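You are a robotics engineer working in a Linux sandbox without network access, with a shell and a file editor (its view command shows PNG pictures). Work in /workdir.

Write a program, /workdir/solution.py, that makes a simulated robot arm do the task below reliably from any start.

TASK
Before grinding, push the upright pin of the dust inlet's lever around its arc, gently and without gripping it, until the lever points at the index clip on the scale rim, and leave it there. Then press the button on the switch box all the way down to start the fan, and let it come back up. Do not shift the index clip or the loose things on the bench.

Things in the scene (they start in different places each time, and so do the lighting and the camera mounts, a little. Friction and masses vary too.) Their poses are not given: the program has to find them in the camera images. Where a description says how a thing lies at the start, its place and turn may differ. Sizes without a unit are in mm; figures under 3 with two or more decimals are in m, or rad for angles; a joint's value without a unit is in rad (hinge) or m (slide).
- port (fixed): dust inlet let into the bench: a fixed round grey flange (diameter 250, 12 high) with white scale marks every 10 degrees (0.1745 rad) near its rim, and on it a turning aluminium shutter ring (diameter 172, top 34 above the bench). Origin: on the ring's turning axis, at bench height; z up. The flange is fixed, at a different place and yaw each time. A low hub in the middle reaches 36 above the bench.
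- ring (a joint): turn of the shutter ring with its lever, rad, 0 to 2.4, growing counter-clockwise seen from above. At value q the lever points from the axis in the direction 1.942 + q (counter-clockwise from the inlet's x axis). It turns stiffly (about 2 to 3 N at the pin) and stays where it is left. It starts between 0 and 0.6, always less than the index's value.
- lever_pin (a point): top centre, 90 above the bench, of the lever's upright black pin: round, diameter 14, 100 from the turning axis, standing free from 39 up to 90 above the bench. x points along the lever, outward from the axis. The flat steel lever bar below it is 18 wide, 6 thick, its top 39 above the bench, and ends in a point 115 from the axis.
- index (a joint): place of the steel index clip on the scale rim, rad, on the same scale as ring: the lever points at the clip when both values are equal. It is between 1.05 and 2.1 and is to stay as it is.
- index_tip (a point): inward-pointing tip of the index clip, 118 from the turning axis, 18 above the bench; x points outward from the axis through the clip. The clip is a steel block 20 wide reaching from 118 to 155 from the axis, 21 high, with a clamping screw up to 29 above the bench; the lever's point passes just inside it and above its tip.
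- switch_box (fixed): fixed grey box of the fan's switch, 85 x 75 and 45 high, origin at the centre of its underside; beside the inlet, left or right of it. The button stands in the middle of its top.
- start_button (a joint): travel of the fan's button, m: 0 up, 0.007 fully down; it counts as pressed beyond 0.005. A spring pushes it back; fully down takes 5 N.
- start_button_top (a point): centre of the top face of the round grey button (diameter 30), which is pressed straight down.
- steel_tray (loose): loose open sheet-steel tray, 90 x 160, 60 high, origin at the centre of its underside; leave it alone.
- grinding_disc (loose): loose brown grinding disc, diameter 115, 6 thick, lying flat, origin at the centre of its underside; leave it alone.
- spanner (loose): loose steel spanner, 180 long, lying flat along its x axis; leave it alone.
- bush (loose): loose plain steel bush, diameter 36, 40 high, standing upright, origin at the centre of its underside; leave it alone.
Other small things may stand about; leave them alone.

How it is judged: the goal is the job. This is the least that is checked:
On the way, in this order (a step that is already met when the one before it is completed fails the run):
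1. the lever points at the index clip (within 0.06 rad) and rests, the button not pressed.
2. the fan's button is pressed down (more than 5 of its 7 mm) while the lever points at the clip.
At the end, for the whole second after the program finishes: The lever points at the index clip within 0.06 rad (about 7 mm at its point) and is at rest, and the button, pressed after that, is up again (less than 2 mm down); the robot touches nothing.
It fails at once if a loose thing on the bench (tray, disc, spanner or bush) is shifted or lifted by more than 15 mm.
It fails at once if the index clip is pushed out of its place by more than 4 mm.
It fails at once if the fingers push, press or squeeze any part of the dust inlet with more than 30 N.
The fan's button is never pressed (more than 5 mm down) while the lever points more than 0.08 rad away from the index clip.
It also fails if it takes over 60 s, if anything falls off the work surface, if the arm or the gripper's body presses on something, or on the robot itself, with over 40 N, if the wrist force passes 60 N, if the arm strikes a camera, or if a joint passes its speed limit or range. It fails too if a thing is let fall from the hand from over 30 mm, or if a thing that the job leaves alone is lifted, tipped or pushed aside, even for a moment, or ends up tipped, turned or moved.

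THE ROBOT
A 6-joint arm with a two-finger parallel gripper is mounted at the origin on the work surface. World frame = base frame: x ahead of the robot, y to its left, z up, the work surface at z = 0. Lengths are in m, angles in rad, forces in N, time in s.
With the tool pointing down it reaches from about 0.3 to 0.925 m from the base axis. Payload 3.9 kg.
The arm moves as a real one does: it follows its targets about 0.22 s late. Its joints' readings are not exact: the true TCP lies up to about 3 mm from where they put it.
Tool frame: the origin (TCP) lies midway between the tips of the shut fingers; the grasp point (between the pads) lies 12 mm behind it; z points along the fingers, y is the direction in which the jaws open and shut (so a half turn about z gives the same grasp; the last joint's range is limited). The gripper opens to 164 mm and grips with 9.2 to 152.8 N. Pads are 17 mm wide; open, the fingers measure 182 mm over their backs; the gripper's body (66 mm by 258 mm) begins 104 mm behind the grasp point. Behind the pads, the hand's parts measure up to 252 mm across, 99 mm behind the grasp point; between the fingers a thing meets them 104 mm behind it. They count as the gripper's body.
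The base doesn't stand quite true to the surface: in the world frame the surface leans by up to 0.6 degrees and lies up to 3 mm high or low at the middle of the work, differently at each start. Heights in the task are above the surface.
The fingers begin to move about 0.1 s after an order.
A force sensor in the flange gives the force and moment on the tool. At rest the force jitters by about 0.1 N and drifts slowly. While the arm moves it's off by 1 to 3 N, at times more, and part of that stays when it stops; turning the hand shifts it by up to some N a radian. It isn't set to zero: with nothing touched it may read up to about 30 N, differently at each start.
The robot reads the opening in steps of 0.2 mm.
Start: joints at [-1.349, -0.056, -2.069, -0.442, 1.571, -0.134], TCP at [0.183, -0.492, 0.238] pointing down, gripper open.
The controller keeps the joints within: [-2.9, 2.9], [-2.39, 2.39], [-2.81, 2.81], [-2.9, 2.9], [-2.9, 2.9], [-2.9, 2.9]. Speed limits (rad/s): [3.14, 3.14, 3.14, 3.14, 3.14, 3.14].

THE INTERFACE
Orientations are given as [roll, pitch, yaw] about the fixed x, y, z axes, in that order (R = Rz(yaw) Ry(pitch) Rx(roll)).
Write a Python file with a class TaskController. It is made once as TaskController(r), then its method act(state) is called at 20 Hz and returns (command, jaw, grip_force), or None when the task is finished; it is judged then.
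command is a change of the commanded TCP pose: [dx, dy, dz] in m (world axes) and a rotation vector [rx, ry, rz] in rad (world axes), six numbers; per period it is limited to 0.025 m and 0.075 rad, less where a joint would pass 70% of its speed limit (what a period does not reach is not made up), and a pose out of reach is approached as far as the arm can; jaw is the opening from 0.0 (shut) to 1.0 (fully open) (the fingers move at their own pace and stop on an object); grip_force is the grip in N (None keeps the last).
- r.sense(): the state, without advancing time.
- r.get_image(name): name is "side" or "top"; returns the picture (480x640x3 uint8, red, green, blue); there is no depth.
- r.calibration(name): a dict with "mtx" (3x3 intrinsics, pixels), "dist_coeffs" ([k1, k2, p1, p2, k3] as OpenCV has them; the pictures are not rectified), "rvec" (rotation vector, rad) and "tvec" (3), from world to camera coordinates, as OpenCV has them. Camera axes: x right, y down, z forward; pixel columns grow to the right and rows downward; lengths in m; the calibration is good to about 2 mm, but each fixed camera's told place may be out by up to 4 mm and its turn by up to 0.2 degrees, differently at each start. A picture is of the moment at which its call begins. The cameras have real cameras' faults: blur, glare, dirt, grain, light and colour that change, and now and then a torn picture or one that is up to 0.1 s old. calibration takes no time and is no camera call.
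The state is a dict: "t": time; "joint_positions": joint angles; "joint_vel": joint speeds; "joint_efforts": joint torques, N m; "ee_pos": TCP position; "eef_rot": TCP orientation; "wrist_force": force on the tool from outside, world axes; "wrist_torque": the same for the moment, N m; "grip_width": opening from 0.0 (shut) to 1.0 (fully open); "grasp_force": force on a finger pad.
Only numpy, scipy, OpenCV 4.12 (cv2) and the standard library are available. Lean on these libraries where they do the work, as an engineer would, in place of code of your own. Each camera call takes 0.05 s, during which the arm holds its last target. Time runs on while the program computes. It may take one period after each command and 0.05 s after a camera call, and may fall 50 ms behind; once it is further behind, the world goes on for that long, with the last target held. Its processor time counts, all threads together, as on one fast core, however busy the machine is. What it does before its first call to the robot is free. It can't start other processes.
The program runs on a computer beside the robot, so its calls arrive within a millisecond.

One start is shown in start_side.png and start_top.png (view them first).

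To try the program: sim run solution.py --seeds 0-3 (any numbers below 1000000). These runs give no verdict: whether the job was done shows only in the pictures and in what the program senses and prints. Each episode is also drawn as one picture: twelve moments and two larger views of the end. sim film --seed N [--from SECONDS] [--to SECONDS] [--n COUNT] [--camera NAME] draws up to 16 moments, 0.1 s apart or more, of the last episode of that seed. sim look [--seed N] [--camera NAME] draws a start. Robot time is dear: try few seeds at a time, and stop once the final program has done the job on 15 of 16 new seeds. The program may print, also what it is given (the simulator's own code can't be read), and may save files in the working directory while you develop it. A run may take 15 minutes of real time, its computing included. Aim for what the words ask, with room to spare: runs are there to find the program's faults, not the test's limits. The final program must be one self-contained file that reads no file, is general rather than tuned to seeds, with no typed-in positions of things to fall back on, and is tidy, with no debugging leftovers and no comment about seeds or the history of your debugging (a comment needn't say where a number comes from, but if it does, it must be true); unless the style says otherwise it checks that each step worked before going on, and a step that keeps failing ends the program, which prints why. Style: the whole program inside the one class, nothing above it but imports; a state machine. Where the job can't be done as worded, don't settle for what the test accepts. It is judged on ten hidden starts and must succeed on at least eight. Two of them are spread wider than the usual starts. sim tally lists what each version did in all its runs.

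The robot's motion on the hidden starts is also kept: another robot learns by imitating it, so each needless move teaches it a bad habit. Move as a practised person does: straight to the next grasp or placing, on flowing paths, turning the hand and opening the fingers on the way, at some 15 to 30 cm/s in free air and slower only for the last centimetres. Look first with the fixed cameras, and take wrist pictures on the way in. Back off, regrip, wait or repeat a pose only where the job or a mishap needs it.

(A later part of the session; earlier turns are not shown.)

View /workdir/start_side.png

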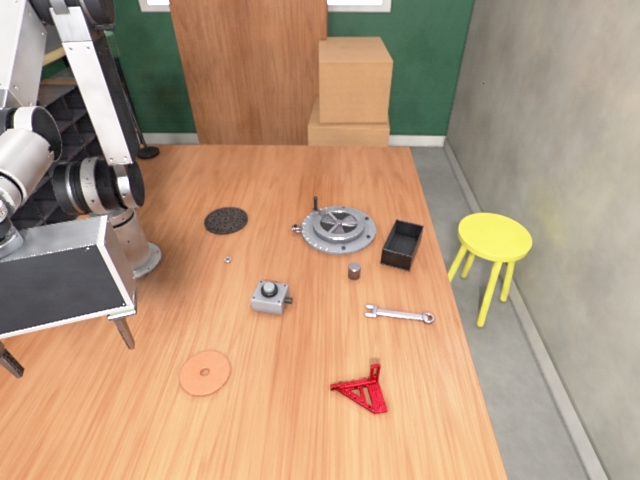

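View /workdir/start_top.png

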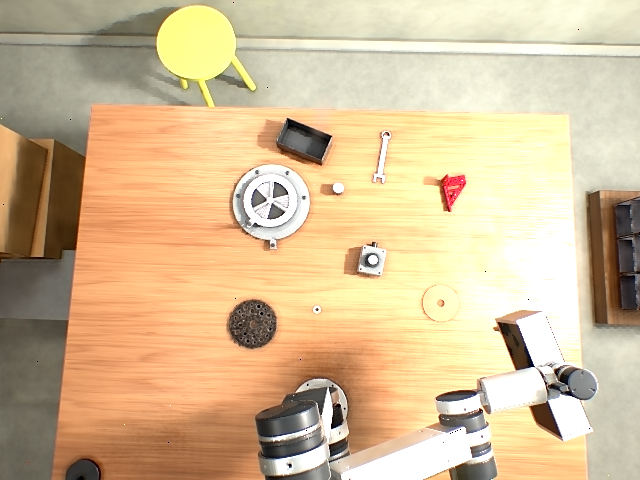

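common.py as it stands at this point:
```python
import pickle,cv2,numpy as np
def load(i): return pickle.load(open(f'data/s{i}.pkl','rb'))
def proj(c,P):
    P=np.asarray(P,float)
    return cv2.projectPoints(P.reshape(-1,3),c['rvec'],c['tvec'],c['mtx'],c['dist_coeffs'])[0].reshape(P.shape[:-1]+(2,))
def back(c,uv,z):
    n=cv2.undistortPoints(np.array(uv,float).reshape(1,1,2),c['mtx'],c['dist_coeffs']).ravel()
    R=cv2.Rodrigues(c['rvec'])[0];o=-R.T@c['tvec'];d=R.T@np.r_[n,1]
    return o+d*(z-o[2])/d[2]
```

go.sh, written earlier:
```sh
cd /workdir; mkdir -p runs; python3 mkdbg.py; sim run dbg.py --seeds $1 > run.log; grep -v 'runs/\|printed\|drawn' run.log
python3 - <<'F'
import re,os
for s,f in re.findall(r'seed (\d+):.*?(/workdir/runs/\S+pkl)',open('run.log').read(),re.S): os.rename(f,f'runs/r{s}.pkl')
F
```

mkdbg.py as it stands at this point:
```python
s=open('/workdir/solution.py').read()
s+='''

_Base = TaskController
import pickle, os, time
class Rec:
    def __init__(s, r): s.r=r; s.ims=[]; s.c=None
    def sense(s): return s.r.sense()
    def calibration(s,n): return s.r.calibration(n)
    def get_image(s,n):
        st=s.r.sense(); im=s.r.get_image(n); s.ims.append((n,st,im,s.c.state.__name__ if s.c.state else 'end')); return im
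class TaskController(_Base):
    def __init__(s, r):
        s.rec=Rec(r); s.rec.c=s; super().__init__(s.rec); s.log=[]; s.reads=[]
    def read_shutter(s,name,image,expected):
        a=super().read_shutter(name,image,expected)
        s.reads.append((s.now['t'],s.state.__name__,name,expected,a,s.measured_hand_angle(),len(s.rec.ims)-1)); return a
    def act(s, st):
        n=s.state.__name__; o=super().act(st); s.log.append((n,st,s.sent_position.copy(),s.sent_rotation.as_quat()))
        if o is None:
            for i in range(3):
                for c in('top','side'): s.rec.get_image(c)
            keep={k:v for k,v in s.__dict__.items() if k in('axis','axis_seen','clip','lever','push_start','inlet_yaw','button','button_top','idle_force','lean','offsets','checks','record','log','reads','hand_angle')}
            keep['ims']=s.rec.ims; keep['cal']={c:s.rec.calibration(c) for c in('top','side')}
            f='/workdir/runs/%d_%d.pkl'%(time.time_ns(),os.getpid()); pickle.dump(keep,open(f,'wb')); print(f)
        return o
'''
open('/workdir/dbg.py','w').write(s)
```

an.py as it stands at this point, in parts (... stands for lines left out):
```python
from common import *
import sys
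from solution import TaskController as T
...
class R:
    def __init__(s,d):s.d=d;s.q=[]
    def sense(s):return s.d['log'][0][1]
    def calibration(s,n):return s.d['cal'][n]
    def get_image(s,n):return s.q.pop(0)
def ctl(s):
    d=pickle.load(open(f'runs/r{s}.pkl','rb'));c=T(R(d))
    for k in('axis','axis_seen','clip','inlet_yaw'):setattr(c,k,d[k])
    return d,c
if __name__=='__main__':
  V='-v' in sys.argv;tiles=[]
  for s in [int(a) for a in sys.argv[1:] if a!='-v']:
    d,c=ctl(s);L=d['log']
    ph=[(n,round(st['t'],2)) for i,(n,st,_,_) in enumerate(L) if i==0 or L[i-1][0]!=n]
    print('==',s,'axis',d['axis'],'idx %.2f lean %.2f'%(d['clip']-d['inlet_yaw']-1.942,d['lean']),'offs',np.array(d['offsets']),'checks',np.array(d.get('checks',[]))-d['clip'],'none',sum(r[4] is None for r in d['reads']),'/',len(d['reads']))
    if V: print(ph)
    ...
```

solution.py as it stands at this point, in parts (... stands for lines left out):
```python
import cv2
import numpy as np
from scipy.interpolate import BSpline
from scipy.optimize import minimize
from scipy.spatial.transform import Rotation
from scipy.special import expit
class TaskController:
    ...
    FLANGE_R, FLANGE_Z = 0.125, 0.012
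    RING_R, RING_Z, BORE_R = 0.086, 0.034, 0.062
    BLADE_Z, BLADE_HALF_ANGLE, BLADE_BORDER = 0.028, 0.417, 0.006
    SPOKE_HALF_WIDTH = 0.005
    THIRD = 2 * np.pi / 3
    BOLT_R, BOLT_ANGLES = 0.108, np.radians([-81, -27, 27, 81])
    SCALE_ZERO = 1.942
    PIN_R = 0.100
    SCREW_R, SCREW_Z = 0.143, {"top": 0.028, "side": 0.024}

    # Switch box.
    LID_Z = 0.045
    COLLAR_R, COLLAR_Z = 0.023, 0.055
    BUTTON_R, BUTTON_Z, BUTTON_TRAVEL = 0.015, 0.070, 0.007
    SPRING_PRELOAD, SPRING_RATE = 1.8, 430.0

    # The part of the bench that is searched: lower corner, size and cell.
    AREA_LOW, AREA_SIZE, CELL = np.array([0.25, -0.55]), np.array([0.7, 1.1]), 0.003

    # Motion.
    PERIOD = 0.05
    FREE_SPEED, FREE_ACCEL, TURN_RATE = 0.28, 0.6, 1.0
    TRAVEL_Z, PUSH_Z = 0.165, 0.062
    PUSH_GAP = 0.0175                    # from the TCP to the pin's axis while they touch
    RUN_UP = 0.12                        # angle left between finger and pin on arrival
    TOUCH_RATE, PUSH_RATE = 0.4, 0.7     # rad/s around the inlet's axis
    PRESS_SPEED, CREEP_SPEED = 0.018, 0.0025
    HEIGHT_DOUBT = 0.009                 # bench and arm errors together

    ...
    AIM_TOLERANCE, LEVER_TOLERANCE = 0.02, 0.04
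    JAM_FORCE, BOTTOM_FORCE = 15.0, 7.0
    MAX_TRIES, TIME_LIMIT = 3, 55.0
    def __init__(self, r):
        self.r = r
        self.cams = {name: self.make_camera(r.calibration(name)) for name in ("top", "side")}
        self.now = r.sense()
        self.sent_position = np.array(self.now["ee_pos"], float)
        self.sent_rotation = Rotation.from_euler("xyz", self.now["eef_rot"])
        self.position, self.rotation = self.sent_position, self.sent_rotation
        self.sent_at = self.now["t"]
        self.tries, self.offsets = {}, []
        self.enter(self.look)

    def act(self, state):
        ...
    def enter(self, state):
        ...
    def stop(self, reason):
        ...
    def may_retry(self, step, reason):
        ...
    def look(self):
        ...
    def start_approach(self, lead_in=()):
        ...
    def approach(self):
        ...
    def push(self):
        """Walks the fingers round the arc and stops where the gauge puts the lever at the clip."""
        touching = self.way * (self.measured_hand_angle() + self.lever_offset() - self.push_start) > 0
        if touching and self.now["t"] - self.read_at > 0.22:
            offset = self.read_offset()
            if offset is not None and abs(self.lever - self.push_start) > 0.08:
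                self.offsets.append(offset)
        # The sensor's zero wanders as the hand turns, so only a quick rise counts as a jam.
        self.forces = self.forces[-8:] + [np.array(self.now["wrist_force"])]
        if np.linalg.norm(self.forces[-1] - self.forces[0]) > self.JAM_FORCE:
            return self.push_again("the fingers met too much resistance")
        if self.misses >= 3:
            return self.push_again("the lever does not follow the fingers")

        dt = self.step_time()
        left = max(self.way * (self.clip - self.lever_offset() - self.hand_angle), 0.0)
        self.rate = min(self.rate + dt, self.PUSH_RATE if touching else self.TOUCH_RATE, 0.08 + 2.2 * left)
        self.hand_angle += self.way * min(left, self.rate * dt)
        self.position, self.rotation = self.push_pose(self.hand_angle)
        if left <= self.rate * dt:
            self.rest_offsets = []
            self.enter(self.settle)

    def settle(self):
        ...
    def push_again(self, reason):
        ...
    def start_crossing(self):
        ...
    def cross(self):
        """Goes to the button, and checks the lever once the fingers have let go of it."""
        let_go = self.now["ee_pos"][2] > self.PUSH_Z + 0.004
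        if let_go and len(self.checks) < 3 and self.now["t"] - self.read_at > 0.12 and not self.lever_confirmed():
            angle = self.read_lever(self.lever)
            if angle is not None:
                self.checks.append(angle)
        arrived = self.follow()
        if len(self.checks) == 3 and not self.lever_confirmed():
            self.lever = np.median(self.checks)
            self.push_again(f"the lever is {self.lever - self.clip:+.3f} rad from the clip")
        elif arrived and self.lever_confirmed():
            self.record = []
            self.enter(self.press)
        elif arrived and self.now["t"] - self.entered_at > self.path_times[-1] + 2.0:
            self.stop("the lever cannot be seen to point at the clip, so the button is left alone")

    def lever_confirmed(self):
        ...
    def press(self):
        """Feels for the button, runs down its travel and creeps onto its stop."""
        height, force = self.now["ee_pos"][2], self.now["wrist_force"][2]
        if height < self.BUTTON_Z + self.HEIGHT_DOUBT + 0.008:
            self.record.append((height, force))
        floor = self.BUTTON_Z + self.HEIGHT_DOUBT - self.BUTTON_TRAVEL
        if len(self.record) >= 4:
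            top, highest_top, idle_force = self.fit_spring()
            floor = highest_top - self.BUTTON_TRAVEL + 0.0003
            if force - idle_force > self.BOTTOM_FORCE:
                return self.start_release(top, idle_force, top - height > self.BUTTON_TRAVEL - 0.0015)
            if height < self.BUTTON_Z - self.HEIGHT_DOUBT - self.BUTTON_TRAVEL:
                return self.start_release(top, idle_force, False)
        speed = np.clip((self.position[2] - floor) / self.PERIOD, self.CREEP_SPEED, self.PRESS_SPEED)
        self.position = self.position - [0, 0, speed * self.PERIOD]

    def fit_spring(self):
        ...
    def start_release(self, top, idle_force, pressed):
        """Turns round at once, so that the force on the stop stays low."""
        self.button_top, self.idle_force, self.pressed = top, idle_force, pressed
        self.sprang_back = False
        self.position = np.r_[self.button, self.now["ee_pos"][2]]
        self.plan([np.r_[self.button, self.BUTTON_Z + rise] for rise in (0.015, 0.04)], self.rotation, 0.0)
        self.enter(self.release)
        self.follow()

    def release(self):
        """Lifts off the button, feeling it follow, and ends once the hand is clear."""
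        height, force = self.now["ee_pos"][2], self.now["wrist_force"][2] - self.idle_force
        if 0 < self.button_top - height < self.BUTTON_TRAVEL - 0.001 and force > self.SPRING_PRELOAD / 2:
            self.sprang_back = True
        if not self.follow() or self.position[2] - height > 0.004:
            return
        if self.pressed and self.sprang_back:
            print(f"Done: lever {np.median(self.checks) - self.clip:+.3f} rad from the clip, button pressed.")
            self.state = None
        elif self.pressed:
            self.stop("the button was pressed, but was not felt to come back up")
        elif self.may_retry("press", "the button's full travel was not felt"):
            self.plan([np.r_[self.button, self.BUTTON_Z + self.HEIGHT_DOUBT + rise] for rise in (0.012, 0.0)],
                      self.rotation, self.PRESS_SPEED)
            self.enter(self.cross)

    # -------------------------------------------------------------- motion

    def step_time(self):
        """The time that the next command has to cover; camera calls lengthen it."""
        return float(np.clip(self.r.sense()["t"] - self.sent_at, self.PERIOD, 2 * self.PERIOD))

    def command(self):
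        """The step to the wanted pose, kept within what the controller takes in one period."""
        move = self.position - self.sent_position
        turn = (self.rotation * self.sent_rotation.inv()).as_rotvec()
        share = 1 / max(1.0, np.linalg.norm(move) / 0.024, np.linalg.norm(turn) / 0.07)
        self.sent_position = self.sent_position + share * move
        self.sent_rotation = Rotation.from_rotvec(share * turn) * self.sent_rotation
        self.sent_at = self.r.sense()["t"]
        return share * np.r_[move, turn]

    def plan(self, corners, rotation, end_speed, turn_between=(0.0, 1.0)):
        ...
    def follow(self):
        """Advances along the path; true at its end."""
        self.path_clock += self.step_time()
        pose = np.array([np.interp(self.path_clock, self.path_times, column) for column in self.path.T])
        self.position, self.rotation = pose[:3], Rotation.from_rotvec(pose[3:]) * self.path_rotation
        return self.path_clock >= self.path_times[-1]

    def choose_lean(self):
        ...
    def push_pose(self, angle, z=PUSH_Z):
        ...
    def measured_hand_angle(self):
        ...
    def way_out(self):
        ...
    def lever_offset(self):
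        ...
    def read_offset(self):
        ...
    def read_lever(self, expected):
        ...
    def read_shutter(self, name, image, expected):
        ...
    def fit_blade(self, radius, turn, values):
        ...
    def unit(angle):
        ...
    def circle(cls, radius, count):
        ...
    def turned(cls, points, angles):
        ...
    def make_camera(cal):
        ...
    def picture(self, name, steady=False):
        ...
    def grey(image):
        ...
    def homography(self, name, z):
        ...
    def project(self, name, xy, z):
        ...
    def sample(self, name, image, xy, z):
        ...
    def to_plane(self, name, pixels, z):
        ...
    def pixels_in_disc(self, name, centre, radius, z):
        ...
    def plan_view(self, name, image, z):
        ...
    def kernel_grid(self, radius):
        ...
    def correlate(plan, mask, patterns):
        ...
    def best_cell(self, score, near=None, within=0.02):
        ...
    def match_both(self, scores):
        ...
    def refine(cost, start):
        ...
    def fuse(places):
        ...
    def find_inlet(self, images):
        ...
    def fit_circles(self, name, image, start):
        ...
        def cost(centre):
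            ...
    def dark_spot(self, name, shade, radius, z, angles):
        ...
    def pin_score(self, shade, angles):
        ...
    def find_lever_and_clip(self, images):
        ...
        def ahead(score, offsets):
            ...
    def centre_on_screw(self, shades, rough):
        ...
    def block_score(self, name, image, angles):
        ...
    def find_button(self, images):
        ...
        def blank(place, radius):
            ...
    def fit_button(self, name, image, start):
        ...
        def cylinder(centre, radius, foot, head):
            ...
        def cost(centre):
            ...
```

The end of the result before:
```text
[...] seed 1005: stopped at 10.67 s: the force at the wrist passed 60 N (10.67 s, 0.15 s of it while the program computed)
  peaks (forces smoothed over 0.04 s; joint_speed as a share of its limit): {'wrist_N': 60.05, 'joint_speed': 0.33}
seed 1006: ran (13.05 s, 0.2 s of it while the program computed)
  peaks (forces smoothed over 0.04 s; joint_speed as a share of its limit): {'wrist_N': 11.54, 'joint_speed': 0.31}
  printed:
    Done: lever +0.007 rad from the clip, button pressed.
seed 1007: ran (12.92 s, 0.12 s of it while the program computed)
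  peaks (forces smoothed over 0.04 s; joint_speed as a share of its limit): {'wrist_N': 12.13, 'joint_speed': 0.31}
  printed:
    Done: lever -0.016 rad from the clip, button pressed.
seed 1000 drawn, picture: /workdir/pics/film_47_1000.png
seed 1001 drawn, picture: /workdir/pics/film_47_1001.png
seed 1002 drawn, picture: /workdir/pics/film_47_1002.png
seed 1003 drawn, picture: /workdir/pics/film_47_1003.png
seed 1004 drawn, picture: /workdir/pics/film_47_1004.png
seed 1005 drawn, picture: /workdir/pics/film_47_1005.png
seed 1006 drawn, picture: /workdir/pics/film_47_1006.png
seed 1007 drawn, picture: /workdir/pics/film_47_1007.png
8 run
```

```bash
cd /workdir; python3 - <<'E'
s=open('mkdbg.py').read()
s=s.replace("        if o is None:\n","        if n in('press','release') and os.path.exists('/workdir/verbose'): print(n,'%.2f z %.1f cmd %.1f'%(st['t'],st['ee_pos'][2]*1e3,s.position[2]*1e3),st['wrist_force'].round(1),np.round(np.array(s.fit_spring())*[1e3,1e3,1],1) if n=='press' and len(s.record)>3 else '')\n        if o is None:\n")
open('mkdbg.py','w').write(s)
E
touch verbose; python3 mkdbg.py; sim run dbg.py --seeds 1004-1005; rm verbose
```

```text
seed 1004: ran (12.87 s, 0.17 s of it while the program computed)
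  peaks (forces smoothed over 0.04 s; joint_speed as a share of its limit): {'wrist_N': 48.47, 'joint_speed': 0.33}
  printed:
    press 9.07 z 93.3 cmd 78.1 [ 2.  -1.2  8.8] 
    press 9.12 z 88.3 cmd 77.2 [ 0.3 -0.2  8.4] 
    press 9.18 z 84.6 cmd 76.3 [ 1.  -1.1  8.8] 
    press 9.22 z 81.7 cmd 75.4 [ 1.  -0.8  9.1] 
    press 9.28 z 79.4 cmd 74.5 [ 1.2 -1.   9.4] 
    press 9.32 z 77.6 cmd 73.6 [1.1 0.1 9.5] [50.  77.4  9.3]
    press 9.38 z 76.0 cmd 72.7 [ 1.1 -1.   9.3] [50.  75.8  9.3]
    press 9.43 z 74.6 cmd 71.8 [ 0.4 -0.7  9.4] [50.  74.6  9.3]
    press 9.47 z 73.4 cmd 70.9 [ 0.1 -1.   9.5] [50.  73.2  9.4]
    press 9.53 z 72.2 cmd 70.0 [ 1.1 -0.7  9.4] [50.  72.2  9.4]
    press 9.57 z 71.2 cmd 69.1 [ 0.9 -0.4  9.8] [50.  71.   9.4]
    press 9.62 z 70.1 cmd 68.2 [ 0.9 -0.6  9.6] [50.  70.   9.4]
    press 9.68 z 69.1 cmd 67.3 [ 1.6 -0.3  9.4] [50.  69.   9.4]
    press 9.72 z 68.2 cmd 66.4 [1.4 0.1 9.4] [50.  68.   9.4]
    press 9.78 z 67.2 cmd 65.5 [ 1.5 -0.5  9.5] [50.  67.2  9.4]
    press 9.82 z 66.3 cmd 64.6 [ 1.  -0.7 10.6] [66.4 67.2  9.4]
    press 9.88 z 65.4 cmd 63.7 [ 1.  -0.5 11.1] [66.4 67.   9.4]
    press 9.93 z 64.5 cmd 62.8 [ 1.  -0.1 11.8] [66.4 67.   9.4]
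    press 9.97 z 63.6 cmd 61.9 [ 0.8  0.6 12.5] [66.4 67.   9.4]
    press 10.03 z 62.7 cmd 61.0 [ 0.2  1.1 12.6] [66.4 66.8  9.4]
    press 10.07 z 61.8 cmd 60.3 [ 0.2  1.1 13.3] [66.4 67.   9.4]
    press 10.12 z 60.9 cmd 60.2 [-0.7  0.7 14.2] [66.4 67.   9.4]
    press 10.18 z 60.0 cmd 60.0 [ 0.   1.  14.4] [66.4 67.   9.4]
    press 10.22 z 59.3 cmd 60.1 [-4.1  2.5 22.9] [66.4 67.   9.4]
    release 10.28 z 59.0 cmd 62.3 [-15.4   7.9  41.9] 
    release 10.32 z 58.9 cmd 66.1 [-21.3  10.5  51.7] 
    release 10.38 z 58.8 cmd 71.3 [-22.3  10.4  53.2] 
    release 10.43 z 59.1 cmd 78.1 [-12.4   6.6  38. ] 
    release 10.47 z 60.0 cmd 86.3 [ 5.6 -1.3 13.5] 
    release 10.53 z 62.3 cmd 93.9 [ 5.2 -1.4 12.2] 
    release 10.57 z 65.7 cmd 100.1 [ 3.8 -1.3  9.8] 
    release 10.62 z 70.1 cmd 104.8 [ 0.3 -0.6  7.9] 
    release 10.68 z 75.6 cmd 108.0 [-0.2  0.2  8.9] 
    release 10.72 z 81.6 cmd 109.7 [ 1.9 -0.3  9. ] 
    release 10.78 z 87.3 cmd 110.0 [ 1.4 -0.8 10.4] 
    release 10.82 z 92.4 cmd 110.0 [ 0.2 -0.9 10. ] 
    release 10.88 z 96.4 cmd 110.0 [0.9 0.6 9.9] 
    release 10.93 z 99.5 cmd 110.0 [ 0.3 -0.6 10.1] 
    release 10.97 z 101.7 cmd 110.0 [ 1.1 -0.3  9.7] 
    release 11.03 z 103.3 cmd 110.0 [ 1.1 -0.7  9.8] 
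    release 11.07 z 104.4 cmd 110.0 [ 1.7 -0.3  9.7] 
    release 11.12 z 105.1 cmd 110.0 [ 1.6 -0.4  9.5] 
    release 11.18 z 105.6 cmd 110.0 [ 1.5 -0.7  9.6] 
    release 11.22 z 106.0 cmd 110.0 [ 1.1 -0.8  9.4] 
    Done: lever -0.016 rad from the clip, button pressed.
    release 11.28 z 106.2 cmd 110.0 [ 0.8 -0.4  9.6] 
    /workdir/runs/1799218987927947972_14286.pkl
seed 1005: stopped at 10.71 s: the force at the wrist passed 60 N (10.71 s, 0.17 s of it while the program computed)
  peaks (forces smoothed over 0.04 s; joint_speed as a share of its limit): {'wrist_N': 60.46, 'joint_speed': 0.33}
  printed:
    press 9.47 z 92.7 cmd 78.1 [15.9 -6.9 -2.7] 
    press 9.52 z 87.8 cmd 77.2 [17.1 -7.4 -3. ] 
    press 9.57 z 83.9 cmd 76.3 [15.4 -6.2 -2.1] 
    press 9.62 z 81.0 cmd 75.4 [15.4 -6.8 -2.6] 
    press 9.67 z 78.7 cmd 74.5 [16.9 -5.5 -1.2] 
    press 9.72 z 76.8 cmd 73.6 [16.7 -6.  -2.1] [50.  76.8 -2.1]
    press 9.77 z 75.2 cmd 72.7 [15.9 -5.8 -1.3] [50.  75.6 -2.1]
    press 9.82 z 73.9 cmd 71.8 [15.2 -5.5 -2. ] [50.  73.8 -2. ]
    press 9.87 z 72.6 cmd 70.9 [15.8 -6.1 -1.9] [50.  72.6 -2. ]
    press 9.92 z 71.5 cmd 70.0 [15.6 -5.8 -1.8] [50.  71.4 -1.9]
    press 9.97 z 70.4 cmd 69.1 [16.1 -5.6 -1.9] [50.  70.2 -1.9]
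    press 10.02 z 69.4 cmd 68.2 [15.7 -5.8 -2.1] [50.  69.2 -2. ]
    press 10.07 z 68.4 cmd 67.3 [15.3 -6.  -2.4] [50.  68.2 -2. ]
    press 10.12 z 67.4 cmd 66.4 [15.7 -6.1 -1.8] [50.  67.2 -2. ]
    press 10.17 z 66.5 cmd 65.5 [15.9 -5.9 -0.7] [66.6 67.2 -2. ]
    press 10.22 z 65.6 cmd 64.6 [15.5 -5.3  0.1] [66.6 67.2 -2. ]
    press 10.27 z 64.6 cmd 63.7 [15.5 -4.9  0.5] [66.6 67.2 -2.1]
    press 10.32 z 63.7 cmd 62.8 [15.5 -4.7  1. ] [66.6 67.2 -2. ]
    press 10.37 z 62.8 cmd 61.9 [14.8 -4.9  1.4] [66.6 67.2 -2. ]
    press 10.42 z 61.9 cmd 61.0 [14.4 -4.7  1.7] [66.6 67.2 -2. ]
    press 10.47 z 61.0 cmd 60.5 [14.2 -4.1  2.3] [66.6 67.2 -2. ]
    press 10.52 z 60.1 cmd 60.4 [13.8 -4.5  2.9] [66.6 67.2 -2. ]
    press 10.57 z 59.4 cmd 60.1 [ 8.  -1.5 16.5] [66.6 67.2 -2. ]
    release 10.62 z 59.0 cmd 62.4 [-5.4  4.7 37.3] 
    release 10.67 z 58.8 cmd 66.1 [-13.5   8.5  50.6] 
seed 1004 drawn, picture: /workdir/pics/film_49_1004.png
seed 1005 drawn, picture: /workdir/pics/film_49_1005.png
2 run
```

```bash
cd /workdir; mv runs/1799218987927947972_14286.pkl runs/r1004.pkl; python3 - <<'E'
from common import *
from scipy.spatial.transform import Rotation as Ro
np.set_printoptions(precision=1,suppress=True,linewidth=200)
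for s in list(range(12))+[1004]:
    L=pickle.load(open(f'runs/r{s}.pkl','rb'))['log']
    se=[l for l in L if l[0]=='settle'][-1]
    print(s,'settle',(se[1]['ee_pos']-se[2])*1e3,'end',(L[-1][1]['ee_pos']-L[-1][2])*1e3,'t',[round(l[1]['t'],3) for l in L[:3]])
for i,(n,st,p,q) in enumerate(L):
    if i<12 or i%4==0: print(n,round(st['t'],2),p*1e3,(st['ee_pos']-p)*1e3,(p-L[i-1][2])*1e3)
E
```

```text
0 settle [ 0.1 -1.  -2.5] end [-0.1 -0.2 -3.1] t [0.0, 0.433, 0.483]
1 settle [ 0.6 -1.  -2.1] end [-0.4 -0.6 -3.6] t [0.0, 0.408, 0.458]
2 settle [-0.3 -1.  -1.8] end [ 0.  -0.4 -3.3] t [0.0, 0.433, 0.483]
3 settle [ 0.3 -1.2 -2.3] end [-0.5 -0.3 -3.2] t [0.0, 0.417, 0.467]
4 settle [-0.1 -0.8 -1.8] end [ 0.1 -0.2 -3.8] t [0.0, 0.35, 0.4]
5 settle [-0.6 -0.9 -2.5] end [-0.3 -0.2 -3.5] t [0.0, 0.417, 0.467]
6 settle [-0.3 -0.9 -2.1] end [-0.2 -0.1 -3.1] t [0.0, 0.417, 0.467]
7 settle [-0.3 -1.2 -2.2] end [-0.8 -0.5 -3.2] t [0.0, 0.408, 0.458]
8 settle [ 0.4 -0.9 -2.3] end [-0.5 -0.1 -3. ] t [0.0, 0.417, 0.467]
9 settle [ 0.6 -0.8 -2.5] end [-0.4 -0.3 -2.8] t [0.0, 0.4, 0.45]
10 settle [-0.5 -1.1 -2. ] end [-0.2 -0.2 -3.1] t [0.0, 0.433, 0.483]
11 settle [-0.7 -0.8 -2.3] end [-0.6  0.1 -3.3] t [0.0, 0.408, 0.458]
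1004 settle [-0.1 -0.8 -2.4] end [-0.1 -0.4 -3.8] t [0.0, 0.525, 0.575]
look 0.0 [ 186.6 -484.6  237.6] [-3.7 -7.3  0.6] [-265.9 -353.7  127.6]
approach 0.53 [ 188.5 -481.   237.3] [ -5.6 -11.    0.9] [ 1.9  3.7 -0.3]
approach 0.57 [ 190.3 -477.3  237. ] [ -7.3 -14.5   1.4] [ 1.9  3.7 -0.3]
approach 0.62 [ 192.2 -473.7  236.7] [ -8.2 -16.7   1.9] [ 1.9  3.7 -0.3]
approach 0.68 [ 195.4 -467.4  236.2] [-10.2 -20.4   2.2] [ 3.2  6.3 -0.5]
approach 0.72 [ 199.9 -458.6  235.5] [-13.1 -26.1   2.6] [ 4.5  8.8 -0.7]
approach 0.78 [ 204.8 -449.1  234.8] [-16.2 -32.    3.1] [ 4.8  9.5 -0.8]
approach 0.82 [ 210.6 -437.7  233.8] [-19.7 -38.9   3.6] [ 5.8 11.4 -0.9]
approach 0.88 [ 216.7 -425.8  232.9] [-22.8 -45.2   4.2] [ 6.1 11.9 -1. ]
approach 0.93 [ 223.  -413.4  231.8] [-25.6 -50.7   4.6] [ 6.4 12.4 -1. ]
approach 0.97 [ 229.4 -400.9  230.8] [-27.6 -54.9   5.1] [ 6.4 12.4 -1. ]
approach 1.02 [ 235.8 -388.5  229.7] [-29.1 -58.    5.4] [ 6.4 12.4 -1. ]
approach 1.07 [ 242.1 -376.1  228.7] [-30.1 -60.1   5.7] [ 6.4 12.4 -1.1]
approach 1.27 [ 267.5 -326.4  224.4] [-31.2 -63.6   6.4] [ 6.4 12.4 -1.1]
approach 1.48 [ 293.  -276.7  219.9] [-30.9 -64.    6.7] [ 6.4 12.4 -1.1]
approach 1.68 [ 318.4 -227.   215.1] [-30.9 -64.1   6.8] [ 6.4 12.4 -1.2]
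approach 1.88 [ 343.8 -177.3  210.2] [-30.9 -64.2   6.9] [ 6.3 12.4 -1.3]
approach 2.08 [ 369.1 -127.7  204.9] [-31.  -64.4   7.2] [ 6.3 12.4 -1.3]
approach 2.27 [394.5 -78.1 199.3] [-31.  -64.6   8.1] [ 6.3 12.4 -1.4]
approach 2.48 [419.8 -28.5 193.2] [-31.2 -64.8   8.8] [ 6.3 12.4 -1.6]
approach 2.67 [445.1  21.  186.4] [-32.4 -64.7   8.6] [ 6.3 12.4 -1.8]
approach 2.88 [470.3  70.4 178.6] [-32.5 -64.8  10.1] [ 6.3 12.3 -2.1]
approach 3.08 [495.3 119.6 169. ] [-32.4 -64.7  12.5] [ 6.2 12.3 -2.7]
approach 3.27 [516.4 161.1 157.2] [-28.6 -57.1  15.4] [ 4.3  8.4 -3. ]
approach 3.48 [525.7 179.7 144.9] [-16.5 -32.5  16.4] [ 1.   2.2 -3. ]
approach 3.67 [525.3 180.1 122.8] [-4.3 -8.1 26. ] [-0.3 -0.1 -7.8]
approach 3.88 [521.5 179.2  82.6] [ 4.3 -0.1 46.9] [-1.4 -0.4 -9.4]
approach 4.08 [510.7 175.6  62.8] [12.6  3.9 32.1] [-3.4 -1.2 -2.2]
push 4.28 [502.9 172.5  62. ] [11.4  4.3  8.8] [-1.8 -0.8  0. ]
push 4.47 [496.  168.8  62. ] [9.7 4.9 2.3] [-1.7 -1.   0. ]
push 4.67 [489.5 164.6  62. ] [9.3 5.7 0.8] [-1.6 -1.1  0. ]
push 4.92 [479.8 156.8  62. ] [11.2  8.3  0.8] [-2.2 -1.9  0. ]
push 5.17 [468.3 144.5  62. ] [12.9 12.9  0.7] [-2.1 -2.7  0. ]
push 5.42 [459.1 130.2  62. ] [11.3 15.6  1. ] [-1.6 -3.   0. ]
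push 5.67 [452.5 114.4  62. ] [ 8.6 17.3  1. ] [-1.1 -3.2  0. ]
push 5.92 [448.8  97.8  62. ] [ 5.5 18.5  1. ] [-0.5 -3.4  0. ]
push 6.17 [447.9  82.7  62. ] [ 2.3 17.2  1.1] [ 0.  -2.3  0. ]
push 6.42 [448.5  74.1  62. ] [ 0.3 11.2  0.6] [ 0.1 -1.3  0. ]
push 6.67 [449.1  69.2  62. ] [0.  6.9 0.7] [ 0.1 -0.7  0. ]
push 6.92 [449.6  66.6  62. ] [-0.6  4.   0.4] [ 0.1 -0.3  0. ]
settle 7.17 [449.4  68.1  64.6] [-0.1 -0.8 -2.4] [-0.2  1.5  2.6]
cross 7.42 [448.6  73.5  87.8] [  0.4  -6.4 -23.3] [-0.2  1.2  8.2]
cross 7.67 [448.3  73.5 131.5] [  0.7  -1.9 -44.2] [ 0.  -1.7  6.7]
cross 7.88 [448.7  51.7 152.9] [  0.9  20.  -34.7] [ 0.2 -8.1  4.6]
cross 8.07 [449.7   2.2 163.9] [  0.1  52.5 -22. ] [  0.3 -13.9   1.5]
cross 8.28 [450.9 -53.7 163.4] [ 0.3 67.9 -7.7] [  0.3 -13.9  -1.3]
cross 8.47 [ 451.9 -100.2  147.1] [ 0.7 61.9 12.1] [ 0.2 -9.3 -5.5]
cross 8.68 [ 452.4 -124.8  115.7] [ 0.5 38.9 32.4] [ 0.1 -4.4 -9.4]
cross 8.88 [ 452.5 -130.8   85.9] [ 1.7 14.1 36.5] [ 0.  -0.4 -5.3]
press 9.07 [ 452.5 -131.    78.1] [ 1.2  2.3 15.2] [ 0.   0.  -0.9]
press 9.28 [ 452.5 -131.    74.5] [ 0.9 -0.2  4.9] [ 0.   0.  -0.9]
press 9.47 [ 452.5 -131.    70.9] [ 0.5 -0.5  2.5] [ 0.   0.  -0.9]
press 9.68 [ 452.5 -131.    67.3] [ 0.4 -0.5  1.8] [ 0.   0.  -0.9]
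press 9.88 [ 452.5 -131.    63.7] [ 0.3 -0.5  1.7] [ 0.   0.  -0.9]
press 10.07 [ 452.5 -131.    60.3] [ 0.3 -0.5  1.5] [ 0.   0.  -0.7]
release 10.28 [ 452.5 -131.    62.3] [ 0.6 -0.6 -3.3] [-0.   0.   2.2]
release 10.47 [ 452.5 -131.    86.3] [  0.2  -0.4 -26.3] [0.  0.  8.2]
release 10.68 [ 452.5 -131.   108. ] [ -0.9   0.  -32.5] [-0.   0.   3.2]
release 10.88 [ 452.5 -131.   110. ] [ -0.4  -0.2 -13.6] [0. 0. 0.]
release 11.07 [ 452.5 -131.   110. ] [-0.3 -0.3 -5.6] [0. 0. 0.]
release 11.28 [ 452.5 -131.   110. ] [-0.1 -0.4 -3.8] [0. 0. 0.]
```

```bash
cd /workdir; python3 - <<'E'
from common import *
np.set_printoptions(precision=3,suppress=True,linewidth=200)
A=[];b=[]
for s in range(1,12):
    L=pickle.load(open(f'runs/r{s}.pkl','rb'))['log'];n=[l[0] for l in L].index('push')
    P=np.array([L[0][1]['ee_pos']]*20+[l[2] for l in L[:n]]);D=np.diff(P,axis=0)
    for i in range(1,n):
        for k in range(3): A.append(D[i+18::-1][:16,k]);b.append(L[i-1][2][k]-L[i][1]['ee_pos'][k])
A=np.array(A);b=np.array(b)
from scipy.optimize import least_squares
def w(x):
    s1=s2=1;o=[]
    for k in range(16): o.append(s2*x[2]);s2+=x[0]*(s1-s2);s1*=1-x[1]
    return np.array(o)
k=np.arange(1,17)*.05
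for name,f,x0 in(('two',w,[.4,.8,1]),('delay',lambda x:np.minimum(1,np.exp(-(k-x[0])/x[1])),[.08,.15])):
    r=least_squares(lambda x:A@f(x)-b,x0);print(name,r.x,f(r.x),f(r.x).sum(),r.fun.std()*1e3)
E
```

```text
two [0.363 0.622 0.962] [0.962 0.962 0.744 0.524 0.353 0.232 0.15  0.097 0.062 0.04  0.025 0.016 0.01  0.007 0.004 0.003] 4.189886217466998 0.8042214434015877
delay [0.109 0.126] [1.    1.    0.723 0.486 0.326 0.219 0.147 0.099 0.067 0.045 0.03  0.02  0.014 0.009 0.006 0.004] 4.194333269451508 0.8013275583366888
```

```bash
cd /workdir; python3 - <<'E'
s=open('solution.py').read()
def rep(a,b):
    global s
    assert s.count(a)==1,a
    s=s.replace(a,b)
rep('''    PERIOD = 0.05
''','''    PERIOD = 0.05
    ARM_DELAY, ARM_LAG = 0.11, 0.125     # the arm follows after a dead time, then a first-order lag
''')
rep('''        self.sent_at = self.now["t"]
''','''        self.sent_steps = [(self.now["t"], 0.0)]
''')
rep('''        speed = np.clip((self.position[2] - floor) / self.PERIOD, self.CREEP_SPEED, self.PRESS_SPEED)
''','''        room = height + self.pending_rise() - floor
        speed = np.clip(room / (2 * self.PERIOD), self.CREEP_SPEED, self.PRESS_SPEED)
''')
rep("floor = highest_top - self.BUTTON_TRAVEL + 0.0003","floor = highest_top - self.BUTTON_TRAVEL")
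rep('''        self.position = np.r_[self.button, self.now["ee_pos"][2]]
        self.plan([np.r_[self.button, self.BUTTON_Z + rise] for rise in (0.015, 0.04)], self.rotation, 0.0)
''','''        self.position = self.position + [0, 0, max(-self.pending_rise(), 0.0)]
        self.plan([self.position + [0, 0, rise] for rise in (0.02, 0.045)], self.rotation, 0.0)
''')
rep("self.position[2] - height > 0.004","self.pending_rise() > 0.004")
i=s.index('    def step_time');j=s.index('    def command')
s=s[:i]+'''    def pending_rise(self):
        """The upward motion that has been commanded and that the arm has yet to make."""
        times, rises = np.array(self.sent_steps).T
        return rises @ np.exp(-np.maximum(self.now["t"] - times - self.ARM_DELAY, 0) / self.ARM_LAG)

'''+s[j:]
rep('''        self.sent_at = self.r.sense()["t"]
''','''        self.sent_steps = self.sent_steps[-20:] + [(self.r.sense()["t"], share * move[2])]
''')
rep('''        dt = self.step_time()
''','''        # A camera call lengthens the period; a longer step keeps the push even.
        dt = np.clip(self.r.sense()["t"] - self.sent_steps[-1][0], self.PERIOD, 2 * self.PERIOD)
''')
rep("self.path_clock += self.step_time()","self.path_clock += self.PERIOD")
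rep('''"""Advances along the path; true at its end."""''','''"""Advances along the path by one period; true at its end."""''')
rep('''elif arrived and self.now["t"] - self.entered_at > self.path_times[-1] + 2.0:''','''elif self.path_clock > self.path_times[-1] + 1.5:''')
open('solution.py','w').write(s)
E
sed -i "s/    if V: print(ph)/    if V: print(ph)\n    k=[i for i,l in enumerate(L) if l[0]=='press'][-3];print('   drift at press',(L[k][1]['ee_pos']-L[k][2])*1e3)/" an.py
bash go.sh 1004-1005; bash go.sh 1000-1002; python3 an.py -v 1004 | grep -v 'top hand'; python3 an.py 1000 1001 1002 1004 1005
```

```text
seed 1004: ran (13.27 s, 0.17 s of it while the program computed)
  peaks (forces smoothed over 0.04 s; joint_speed as a share of its limit): {'wrist_N': 13.82, 'joint_speed': 0.32}
    Done: lever -0.008 rad from the clip, button pressed.
seed 1005: ran (13.62 s, 0.17 s of it while the program computed)
  peaks (forces smoothed over 0.04 s; joint_speed as a share of its limit): {'wrist_N': 13.72, 'joint_speed': 0.33}
    Done: lever +0.001 rad from the clip, button pressed.
2 run
seed 1000: ran (12.62 s, 0.17 s of it while the program computed)
  peaks (forces smoothed over 0.04 s; joint_speed as a share of its limit): {'wrist_N': 14.23, 'joint_speed': 0.32}
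    Done: lever -0.002 rad from the clip, button pressed.
seed 1001: ran (14.06 s, 0.16 s of it while the program computed)
  peaks (forces smoothed over 0.04 s; joint_speed as a share of its limit): {'wrist_N': 13.38, 'joint_speed': 0.32}
    Done: lever -0.006 rad from the clip, button pressed.
seed 1002: ran (11.99 s, 0.14 s of it while the program computed)
  peaks (forces smoothed over 0.04 s; joint_speed as a share of its limit): {'wrist_N': 12.72, 'joint_speed': 0.3}
    Done: lever +0.003 rad from the clip, button pressed.
3 run
== 1004 axis [0.545 0.085] idx 1.77 lean 0.22 offs [0.052 0.056 0.062 0.057 0.051 0.043 0.048 0.044] checks [-0.008] none 0 / 12
[('look', 0.0), ('approach', 0.53), ('push', 4.28), ('settle', 7.08), ('cross', 7.38), ('press', 9.28), ('release', 10.97)]
   drift at press [ 0.113 -0.236  1.104]
   push F 8.6  button top 66.8 depth 7.5 peak 12.9  t_press 1.70
96.5:-0.9 91.6:-0.8 87.8:-1.4 85.0:-0.7 82.8:-0.3 80.9:-0.3 79.3:0.1 78.0:-0.0 76.7:-0.1 75.6:-0.1 74.5:-0.0 73.5:-0.4 72.5:-0.4 71.5:-0.1 70.5:0.2 69.6:-0.2 68.7:0.1 67.8:0.6 66.8:0.4 66.0:1.7 65.1:2.5 64.2:2.6 63.3:3.3 62.5:3.7 61.8:4.8 61.2:4.7 60.8:4.6 60.5:4.5 60.2:4.5 60.0:4.7 59.8:4.9 59.6:5.3 59.5:5.1 59.4:9.4 59.4:12.5 59.3:12.9 59.5:7.5 60.2:4.1 61.9:2.8 64.4:0.2 68.0:-2.1 72.6:-2.0 78.1:-1.4 83.7:-0.7 88.7:0.4 93.0:-0.1 96.3:0.9 98.7:0.4 100.4:1.0
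== 1000 axis [ 0.536 -0.17 ] idx 1.46 lean 0.22 offs [-0.012 -0.007 -0.024 -0.017 -0.009 -0.007 -0.011 -0.011] checks [-0.002] none 0 / 12
   drift at press [ 0.223 -0.499  1.393]
   push F 12.3  button top 66.2 depth 7.7 peak 13.3  t_press 1.85
== 1001 axis [0.528 0.171] idx 1.41 lean 0.22 offs [0.02  0.029 0.027 0.023 0.017 0.015 0.01  0.008] checks [-0.006] none 0 / 12
   drift at press [ 0.042 -0.252  1.097]
   push F 5.1  button top 66.2 depth 6.8 peak 11.5  t_press 1.70
== 1002 axis [ 0.519 -0.197] idx 1.08 lean 0.22 offs [0.027 0.019 0.027 0.036 0.037] checks [0.003] none 0 / 9
   drift at press [ 0.099 -0.199  1.026]
   push F 7.3  button top 69.0 depth 7.3 peak 11.2  t_press 1.70
== 1004 axis [0.545 0.085] idx 1.77 lean 0.22 offs [0.052 0.056 0.062 0.057 0.051 0.043 0.048 0.044] checks [-0.008] none 0 / 12
   drift at press [ 0.113 -0.236  1.104]
   push F 8.6  button top 66.8 depth 7.5 peak 12.9  t_press 1.70
== 1005 axis [0.494 0.196] idx 1.69 lean 0.22 offs [0.024 0.029 0.029 0.02  0.013 0.006 0.01  0.009] checks [0.001] none 0 / 12
   drift at press [ 0.142 -0.451  1.4  ]
   push F 4.1  button top 66.4 depth 6.9 peak 11.9  t_press 1.70
```

```bash
cd /workdir; sed -i 's/0.015, 0.070, 0.007/0.015, 0.069, 0.007/' solution.py; python3 - <<'E'
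from common import *
np.set_printoptions(precision=1,suppress=True,linewidth=200)
for s in list(range(1,12))+[1000,1001,1002,1004,1005]:
    L=pickle.load(open(f'runs/r{s}.pkl','rb'))['log'];F=np.array([l[1]['wrist_force'] for l in L if l[0]=='push'])
    k=[l[0] for l in L].index('cross')
    print(s,'jam signal %.1f'%np.linalg.norm(F[8:]-F[:-8],axis=1).max(),'force shed on letting go',L[k-1][1]['wrist_force']-L[k+8][1]['wrist_force'])
E
sim run solution.py --seeds 2000-2007 | tee f1.log | grep -v 'printed:'
```

```text
1 jam signal 6.8 force shed on letting go [-3.2  0.3 -1.1]
2 jam signal 6.2 force shed on letting go [-2.9  3.4 -1.1]
3 jam signal 6.9 force shed on letting go [ 1.2  3.3 -0. ]
4 jam signal 4.2 force shed on letting go [2.3 0.4 2.4]
5 jam signal 6.1 force shed on letting go [ 1.8  2.  -0.4]
6 jam signal 3.9 force shed on letting go [2.1 3.  3.2]
7 jam signal 6.3 force shed on letting go [ 1.7  3.  -0.5]
8 jam signal 5.6 force shed on letting go [-0.7  3.8  1.2]
9 jam signal 7.5 force shed on letting go [-3.7  0.5 -1. ]
10 jam signal 4.4 force shed on letting go [0.1 2.  1.1]
11 jam signal 5.2 force shed on letting go [3.3 1.5 3.1]
1000 jam signal 6.2 force shed on letting go [1.5 2.4 2.4]
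1001 jam signal 4.1 force shed on letting go [0.8 2.3 1.5]
1002 jam signal 5.6 force shed on letting go [2.2 1.9 4.8]
1004 jam signal 5.0 force shed on letting go [2.4 3.  2.1]
1005 jam signal 4.2 force shed on letting go [-0.1  3.   2. ]
seed 2000: ran (12.5 s, 0.15 s of it while the program computed)
  peaks (forces smoothed over 0.04 s; joint_speed as a share of its limit): {'wrist_N': 11.82, 'joint_speed': 0.31}
    Done: lever -0.004 rad from the clip, button pressed.
seed 2001: ran (11.12 s, 0.17 s of it while the program computed)
  peaks (forces smoothed over 0.04 s; joint_speed as a share of its limit): {'wrist_N': 12.95, 'joint_speed': 0.29}
    Done: lever -0.005 rad from the clip, button pressed.
seed 2002: ran (13.36 s, 0.16 s of it while the program computed)
  peaks (forces smoothed over 0.04 s; joint_speed as a share of its limit): {'wrist_N': 9.98, 'joint_speed': 0.31}
    Done: lever +0.012 rad from the clip, button pressed.
seed 2003: ran (12.8 s, 0.25 s of it while the program computed)
  peaks (forces smoothed over 0.04 s; joint_speed as a share of its limit): {'wrist_N': 14.68, 'joint_speed': 0.32}
    Done: lever -0.003 rad from the clip, button pressed.
seed 2004: ran (13.15 s, 0.25 s of it while the program computed)
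  peaks (forces smoothed over 0.04 s; joint_speed as a share of its limit): {'wrist_N': 15.88, 'joint_speed': 0.3}
    Done: lever +0.001 rad from the clip, button pressed.
seed 2005: ran (15.24 s, 0.24 s of it while the program computed)
  peaks (forces smoothed over 0.04 s; joint_speed as a share of its limit): {'wrist_N': 13.61, 'joint_speed': 0.31}
    Done: lever +0.001 rad from the clip, button pressed.
seed 2006: ran (14.45 s, 0.2 s of it while the program computed)
  peaks (forces smoothed over 0.04 s; joint_speed as a share of its limit): {'wrist_N': 11.75, 'joint_speed': 0.3}
    Done: lever +0.016 rad from the clip, button pressed.
seed 2007: ran (12.09 s, 0.14 s of it while the program computed)
  peaks (forces smoothed over 0.04 s; joint_speed as a share of its limit): {'wrist_N': 11.19, 'joint_speed': 0.3}
    Done: lever +0.003 rad from the clip, button pressed.
seed 2000 drawn, picture: /workdir/pics/film_62_2000.png
seed 2001 drawn, picture: /workdir/pics/film_62_2001.png
seed 2002 drawn, picture: /workdir/pics/film_62_2002.png
seed 2003 drawn, picture: /workdir/pics/film_62_2003.png
seed 2004 drawn, picture: /workdir/pics/film_62_2004.png
seed 2005 drawn, picture: /workdir/pics/film_62_2005.png
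seed 2006 drawn, picture: /workdir/pics/film_62_2006.png
seed 2007 drawn, picture: /workdir/pics/film_62_2007.png
8 run
```

```bash
cd /workdir; sim run solution.py --seeds 2008-2015 | tee f2.log | grep -v 'printed:\|drawn'; python3 - <<'E'
import re,cv2,numpy as np
fs=re.findall(r'picture: (\S+)',open('f1.log').read()+open('f2.log').read());T=[]
for f in fs:
    im=cv2.imread(f);t=im[675+120:675+330,170:430];T.append(cv2.resize(t,None,fx=1.9,fy=1.9,interpolation=cv2.INTER_CUBIC))
cv2.imwrite('pics/final.png',np.vstack([np.hstack(T[i:i+4]) for i in range(0,16,4)]))
E
sim tally
```

View /workdir/pics/final.png

```text
seed 2008: ran (12.41 s, 0.21 s of it while the program computed)
  peaks (forces smoothed over 0.04 s; joint_speed as a share of its limit): {'wrist_N': 12.36, 'joint_speed': 0.31}
    Done: lever +0.005 rad from the clip, button pressed.
seed 2009: ran (14.01 s, 0.16 s of it while the program computed)
  peaks (forces smoothed over 0.04 s; joint_speed as a share of its limit): {'wrist_N': 14.96, 'joint_speed': 0.31}
    Done: lever -0.003 rad from the clip, button pressed.
seed 2010: ran (14.7 s, 0.15 s of it while the program computed)
  peaks (forces smoothed over 0.04 s; joint_speed as a share of its limit): {'wrist_N': 12.84, 'joint_speed': 0.3}
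    Done: lever +0.005 rad from the clip, button pressed.
seed 2011: ran (12.51 s, 0.11 s of it while the program computed)
  peaks (forces smoothed over 0.04 s; joint_speed as a share of its limit): {'wrist_N': 10.71, 'joint_speed': 0.29}
    Done: lever -0.006 rad from the clip, button pressed.
seed 2012: ran (13.35 s, 0.1 s of it while the program computed)
  peaks (forces smoothed over 0.04 s; joint_speed as a share of its limit): {'wrist_N': 13.85, 'joint_speed': 0.29}
    Done: lever +0.001 rad from the clip, button pressed.
seed 2013: ran (14.47 s, 0.23 s of it while the program computed)
  peaks (forces smoothed over 0.04 s; joint_speed as a share of its limit): {'wrist_N': 13.12, 'joint_speed': 0.3}
    Done: lever -0.005 rad from the clip, button pressed.
seed 2014: ran (12.97 s, 0.17 s of it while the program computed)
  peaks (forces smoothed over 0.04 s; joint_speed as a share of its limit): {'wrist_N': 12.8, 'joint_speed': 0.31}
    Done: lever -0.006 rad from the clip, button pressed.
seed 2015: ran (12.32 s, 0.17 s of it while the program computed)
  peaks (forces smoothed over 0.04 s; joint_speed as a share of its limit): {'wrist_N': 14.37, 'joint_speed': 0.28}
    Done: lever -0.001 rad from the clip, button pressed.
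8 run
version 1, grab.py: 2 runs, on seeds 0-1; peak wrist force 0 N, highest fall 0 mm, largest shift of a thing to be left alone 0 mm
version 2, grab.py: 22 runs, on seeds 2-23; peak wrist force 0 N, highest fall 0 mm, largest shift of a thing to be left alone 0 mm
version 3, exp.py: 1 runs, on seeds 4; peak wrist force 41 N, highest fall 0 mm, largest shift of a thing to be left alone 0 mm
version 4, dbg.py: 4 runs, on seeds 0-3; peak wrist force 15 N, highest fall 0 mm, largest shift of a thing to be left alone 0 mm
version 5, dbg.py: 8 runs, on seeds 4-11; peak wrist force 17 N, highest fall 0 mm, largest shift of a thing to be left alone 0 mm
version 6, fault.py: 1 runs, on seeds 12; peak wrist force 12 N, highest fall 0 mm, largest shift of a thing to be left alone 0 mm
version 7, fault.py: 1 runs, on seeds 12; peak wrist force 12 N, highest fall 0 mm, largest shift of a thing to be left alone 0 mm
version 8, solution.py: 8 runs, on seeds 1000-1007; peak wrist force 60 N, highest fall 0 mm, largest shift of a thing to be left alone 0 mm
version 9, dbg.py: 2 runs, on seeds 1004-1005; peak wrist force 60 N, highest fall 0 mm, largest shift of a thing to be left alone 0 mm
version 10, dbg.py: 5 runs, on seeds 1000-1002,1004-1005; peak wrist force 14 N, highest fall 0 mm, largest shift of a thing to be left alone 0 mm
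version 11, solution.py as it stands: 16 runs, on seeds 2000-2015; peak wrist force 16 N, highest fall 0 mm, largest shift of a thing to be left alone 0 mm
```

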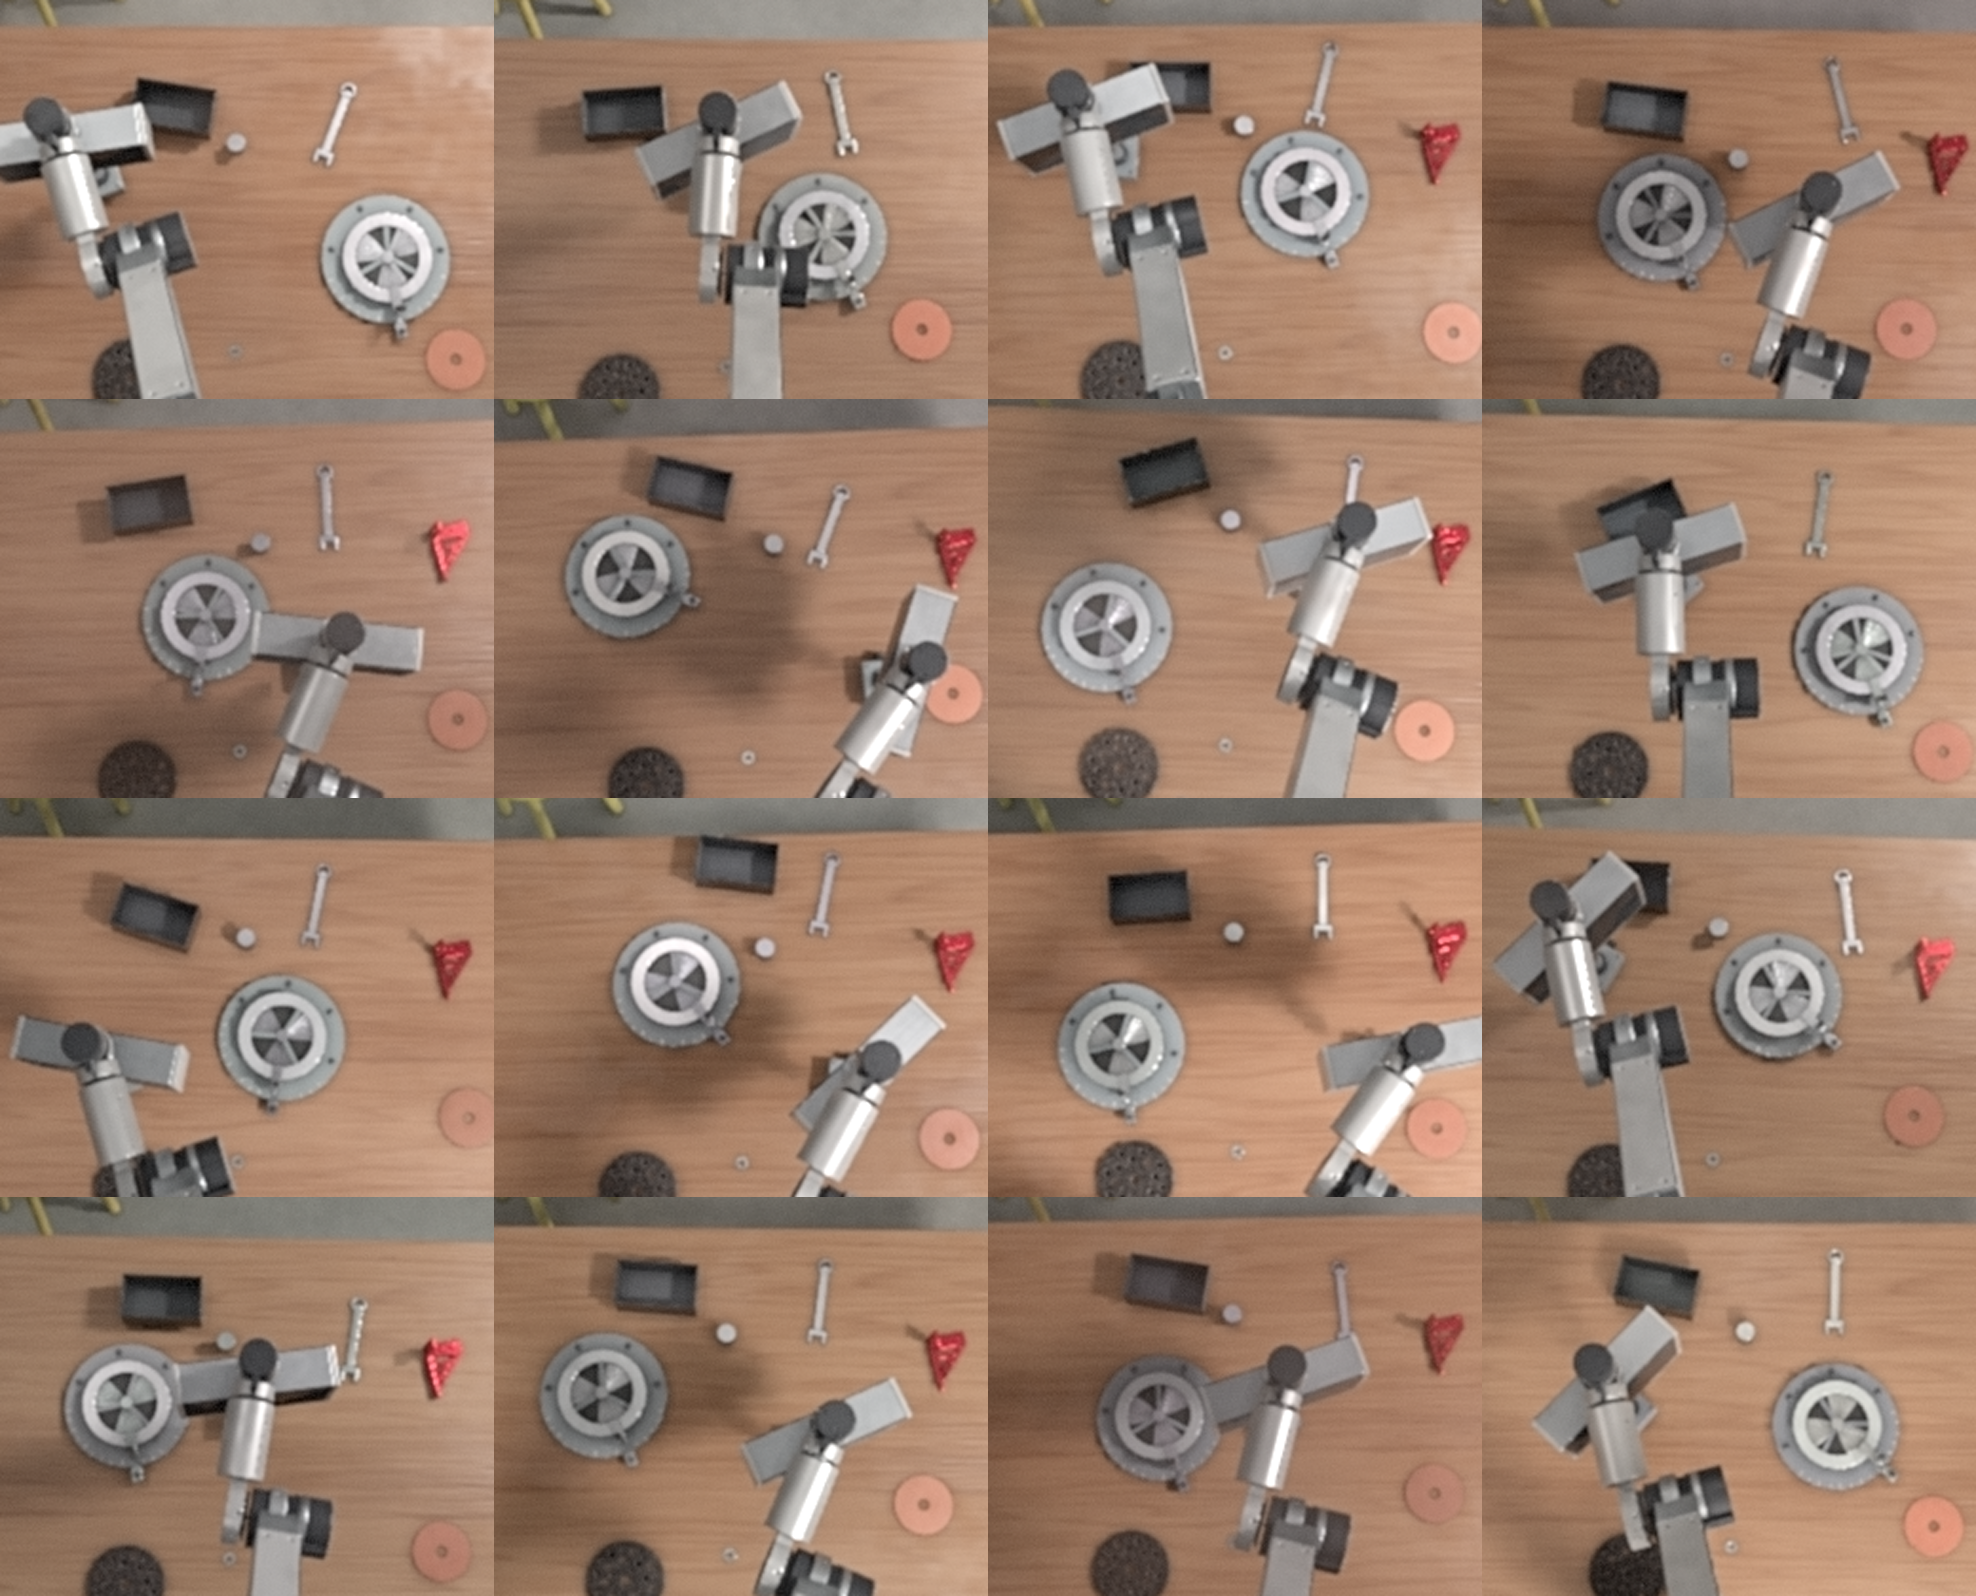

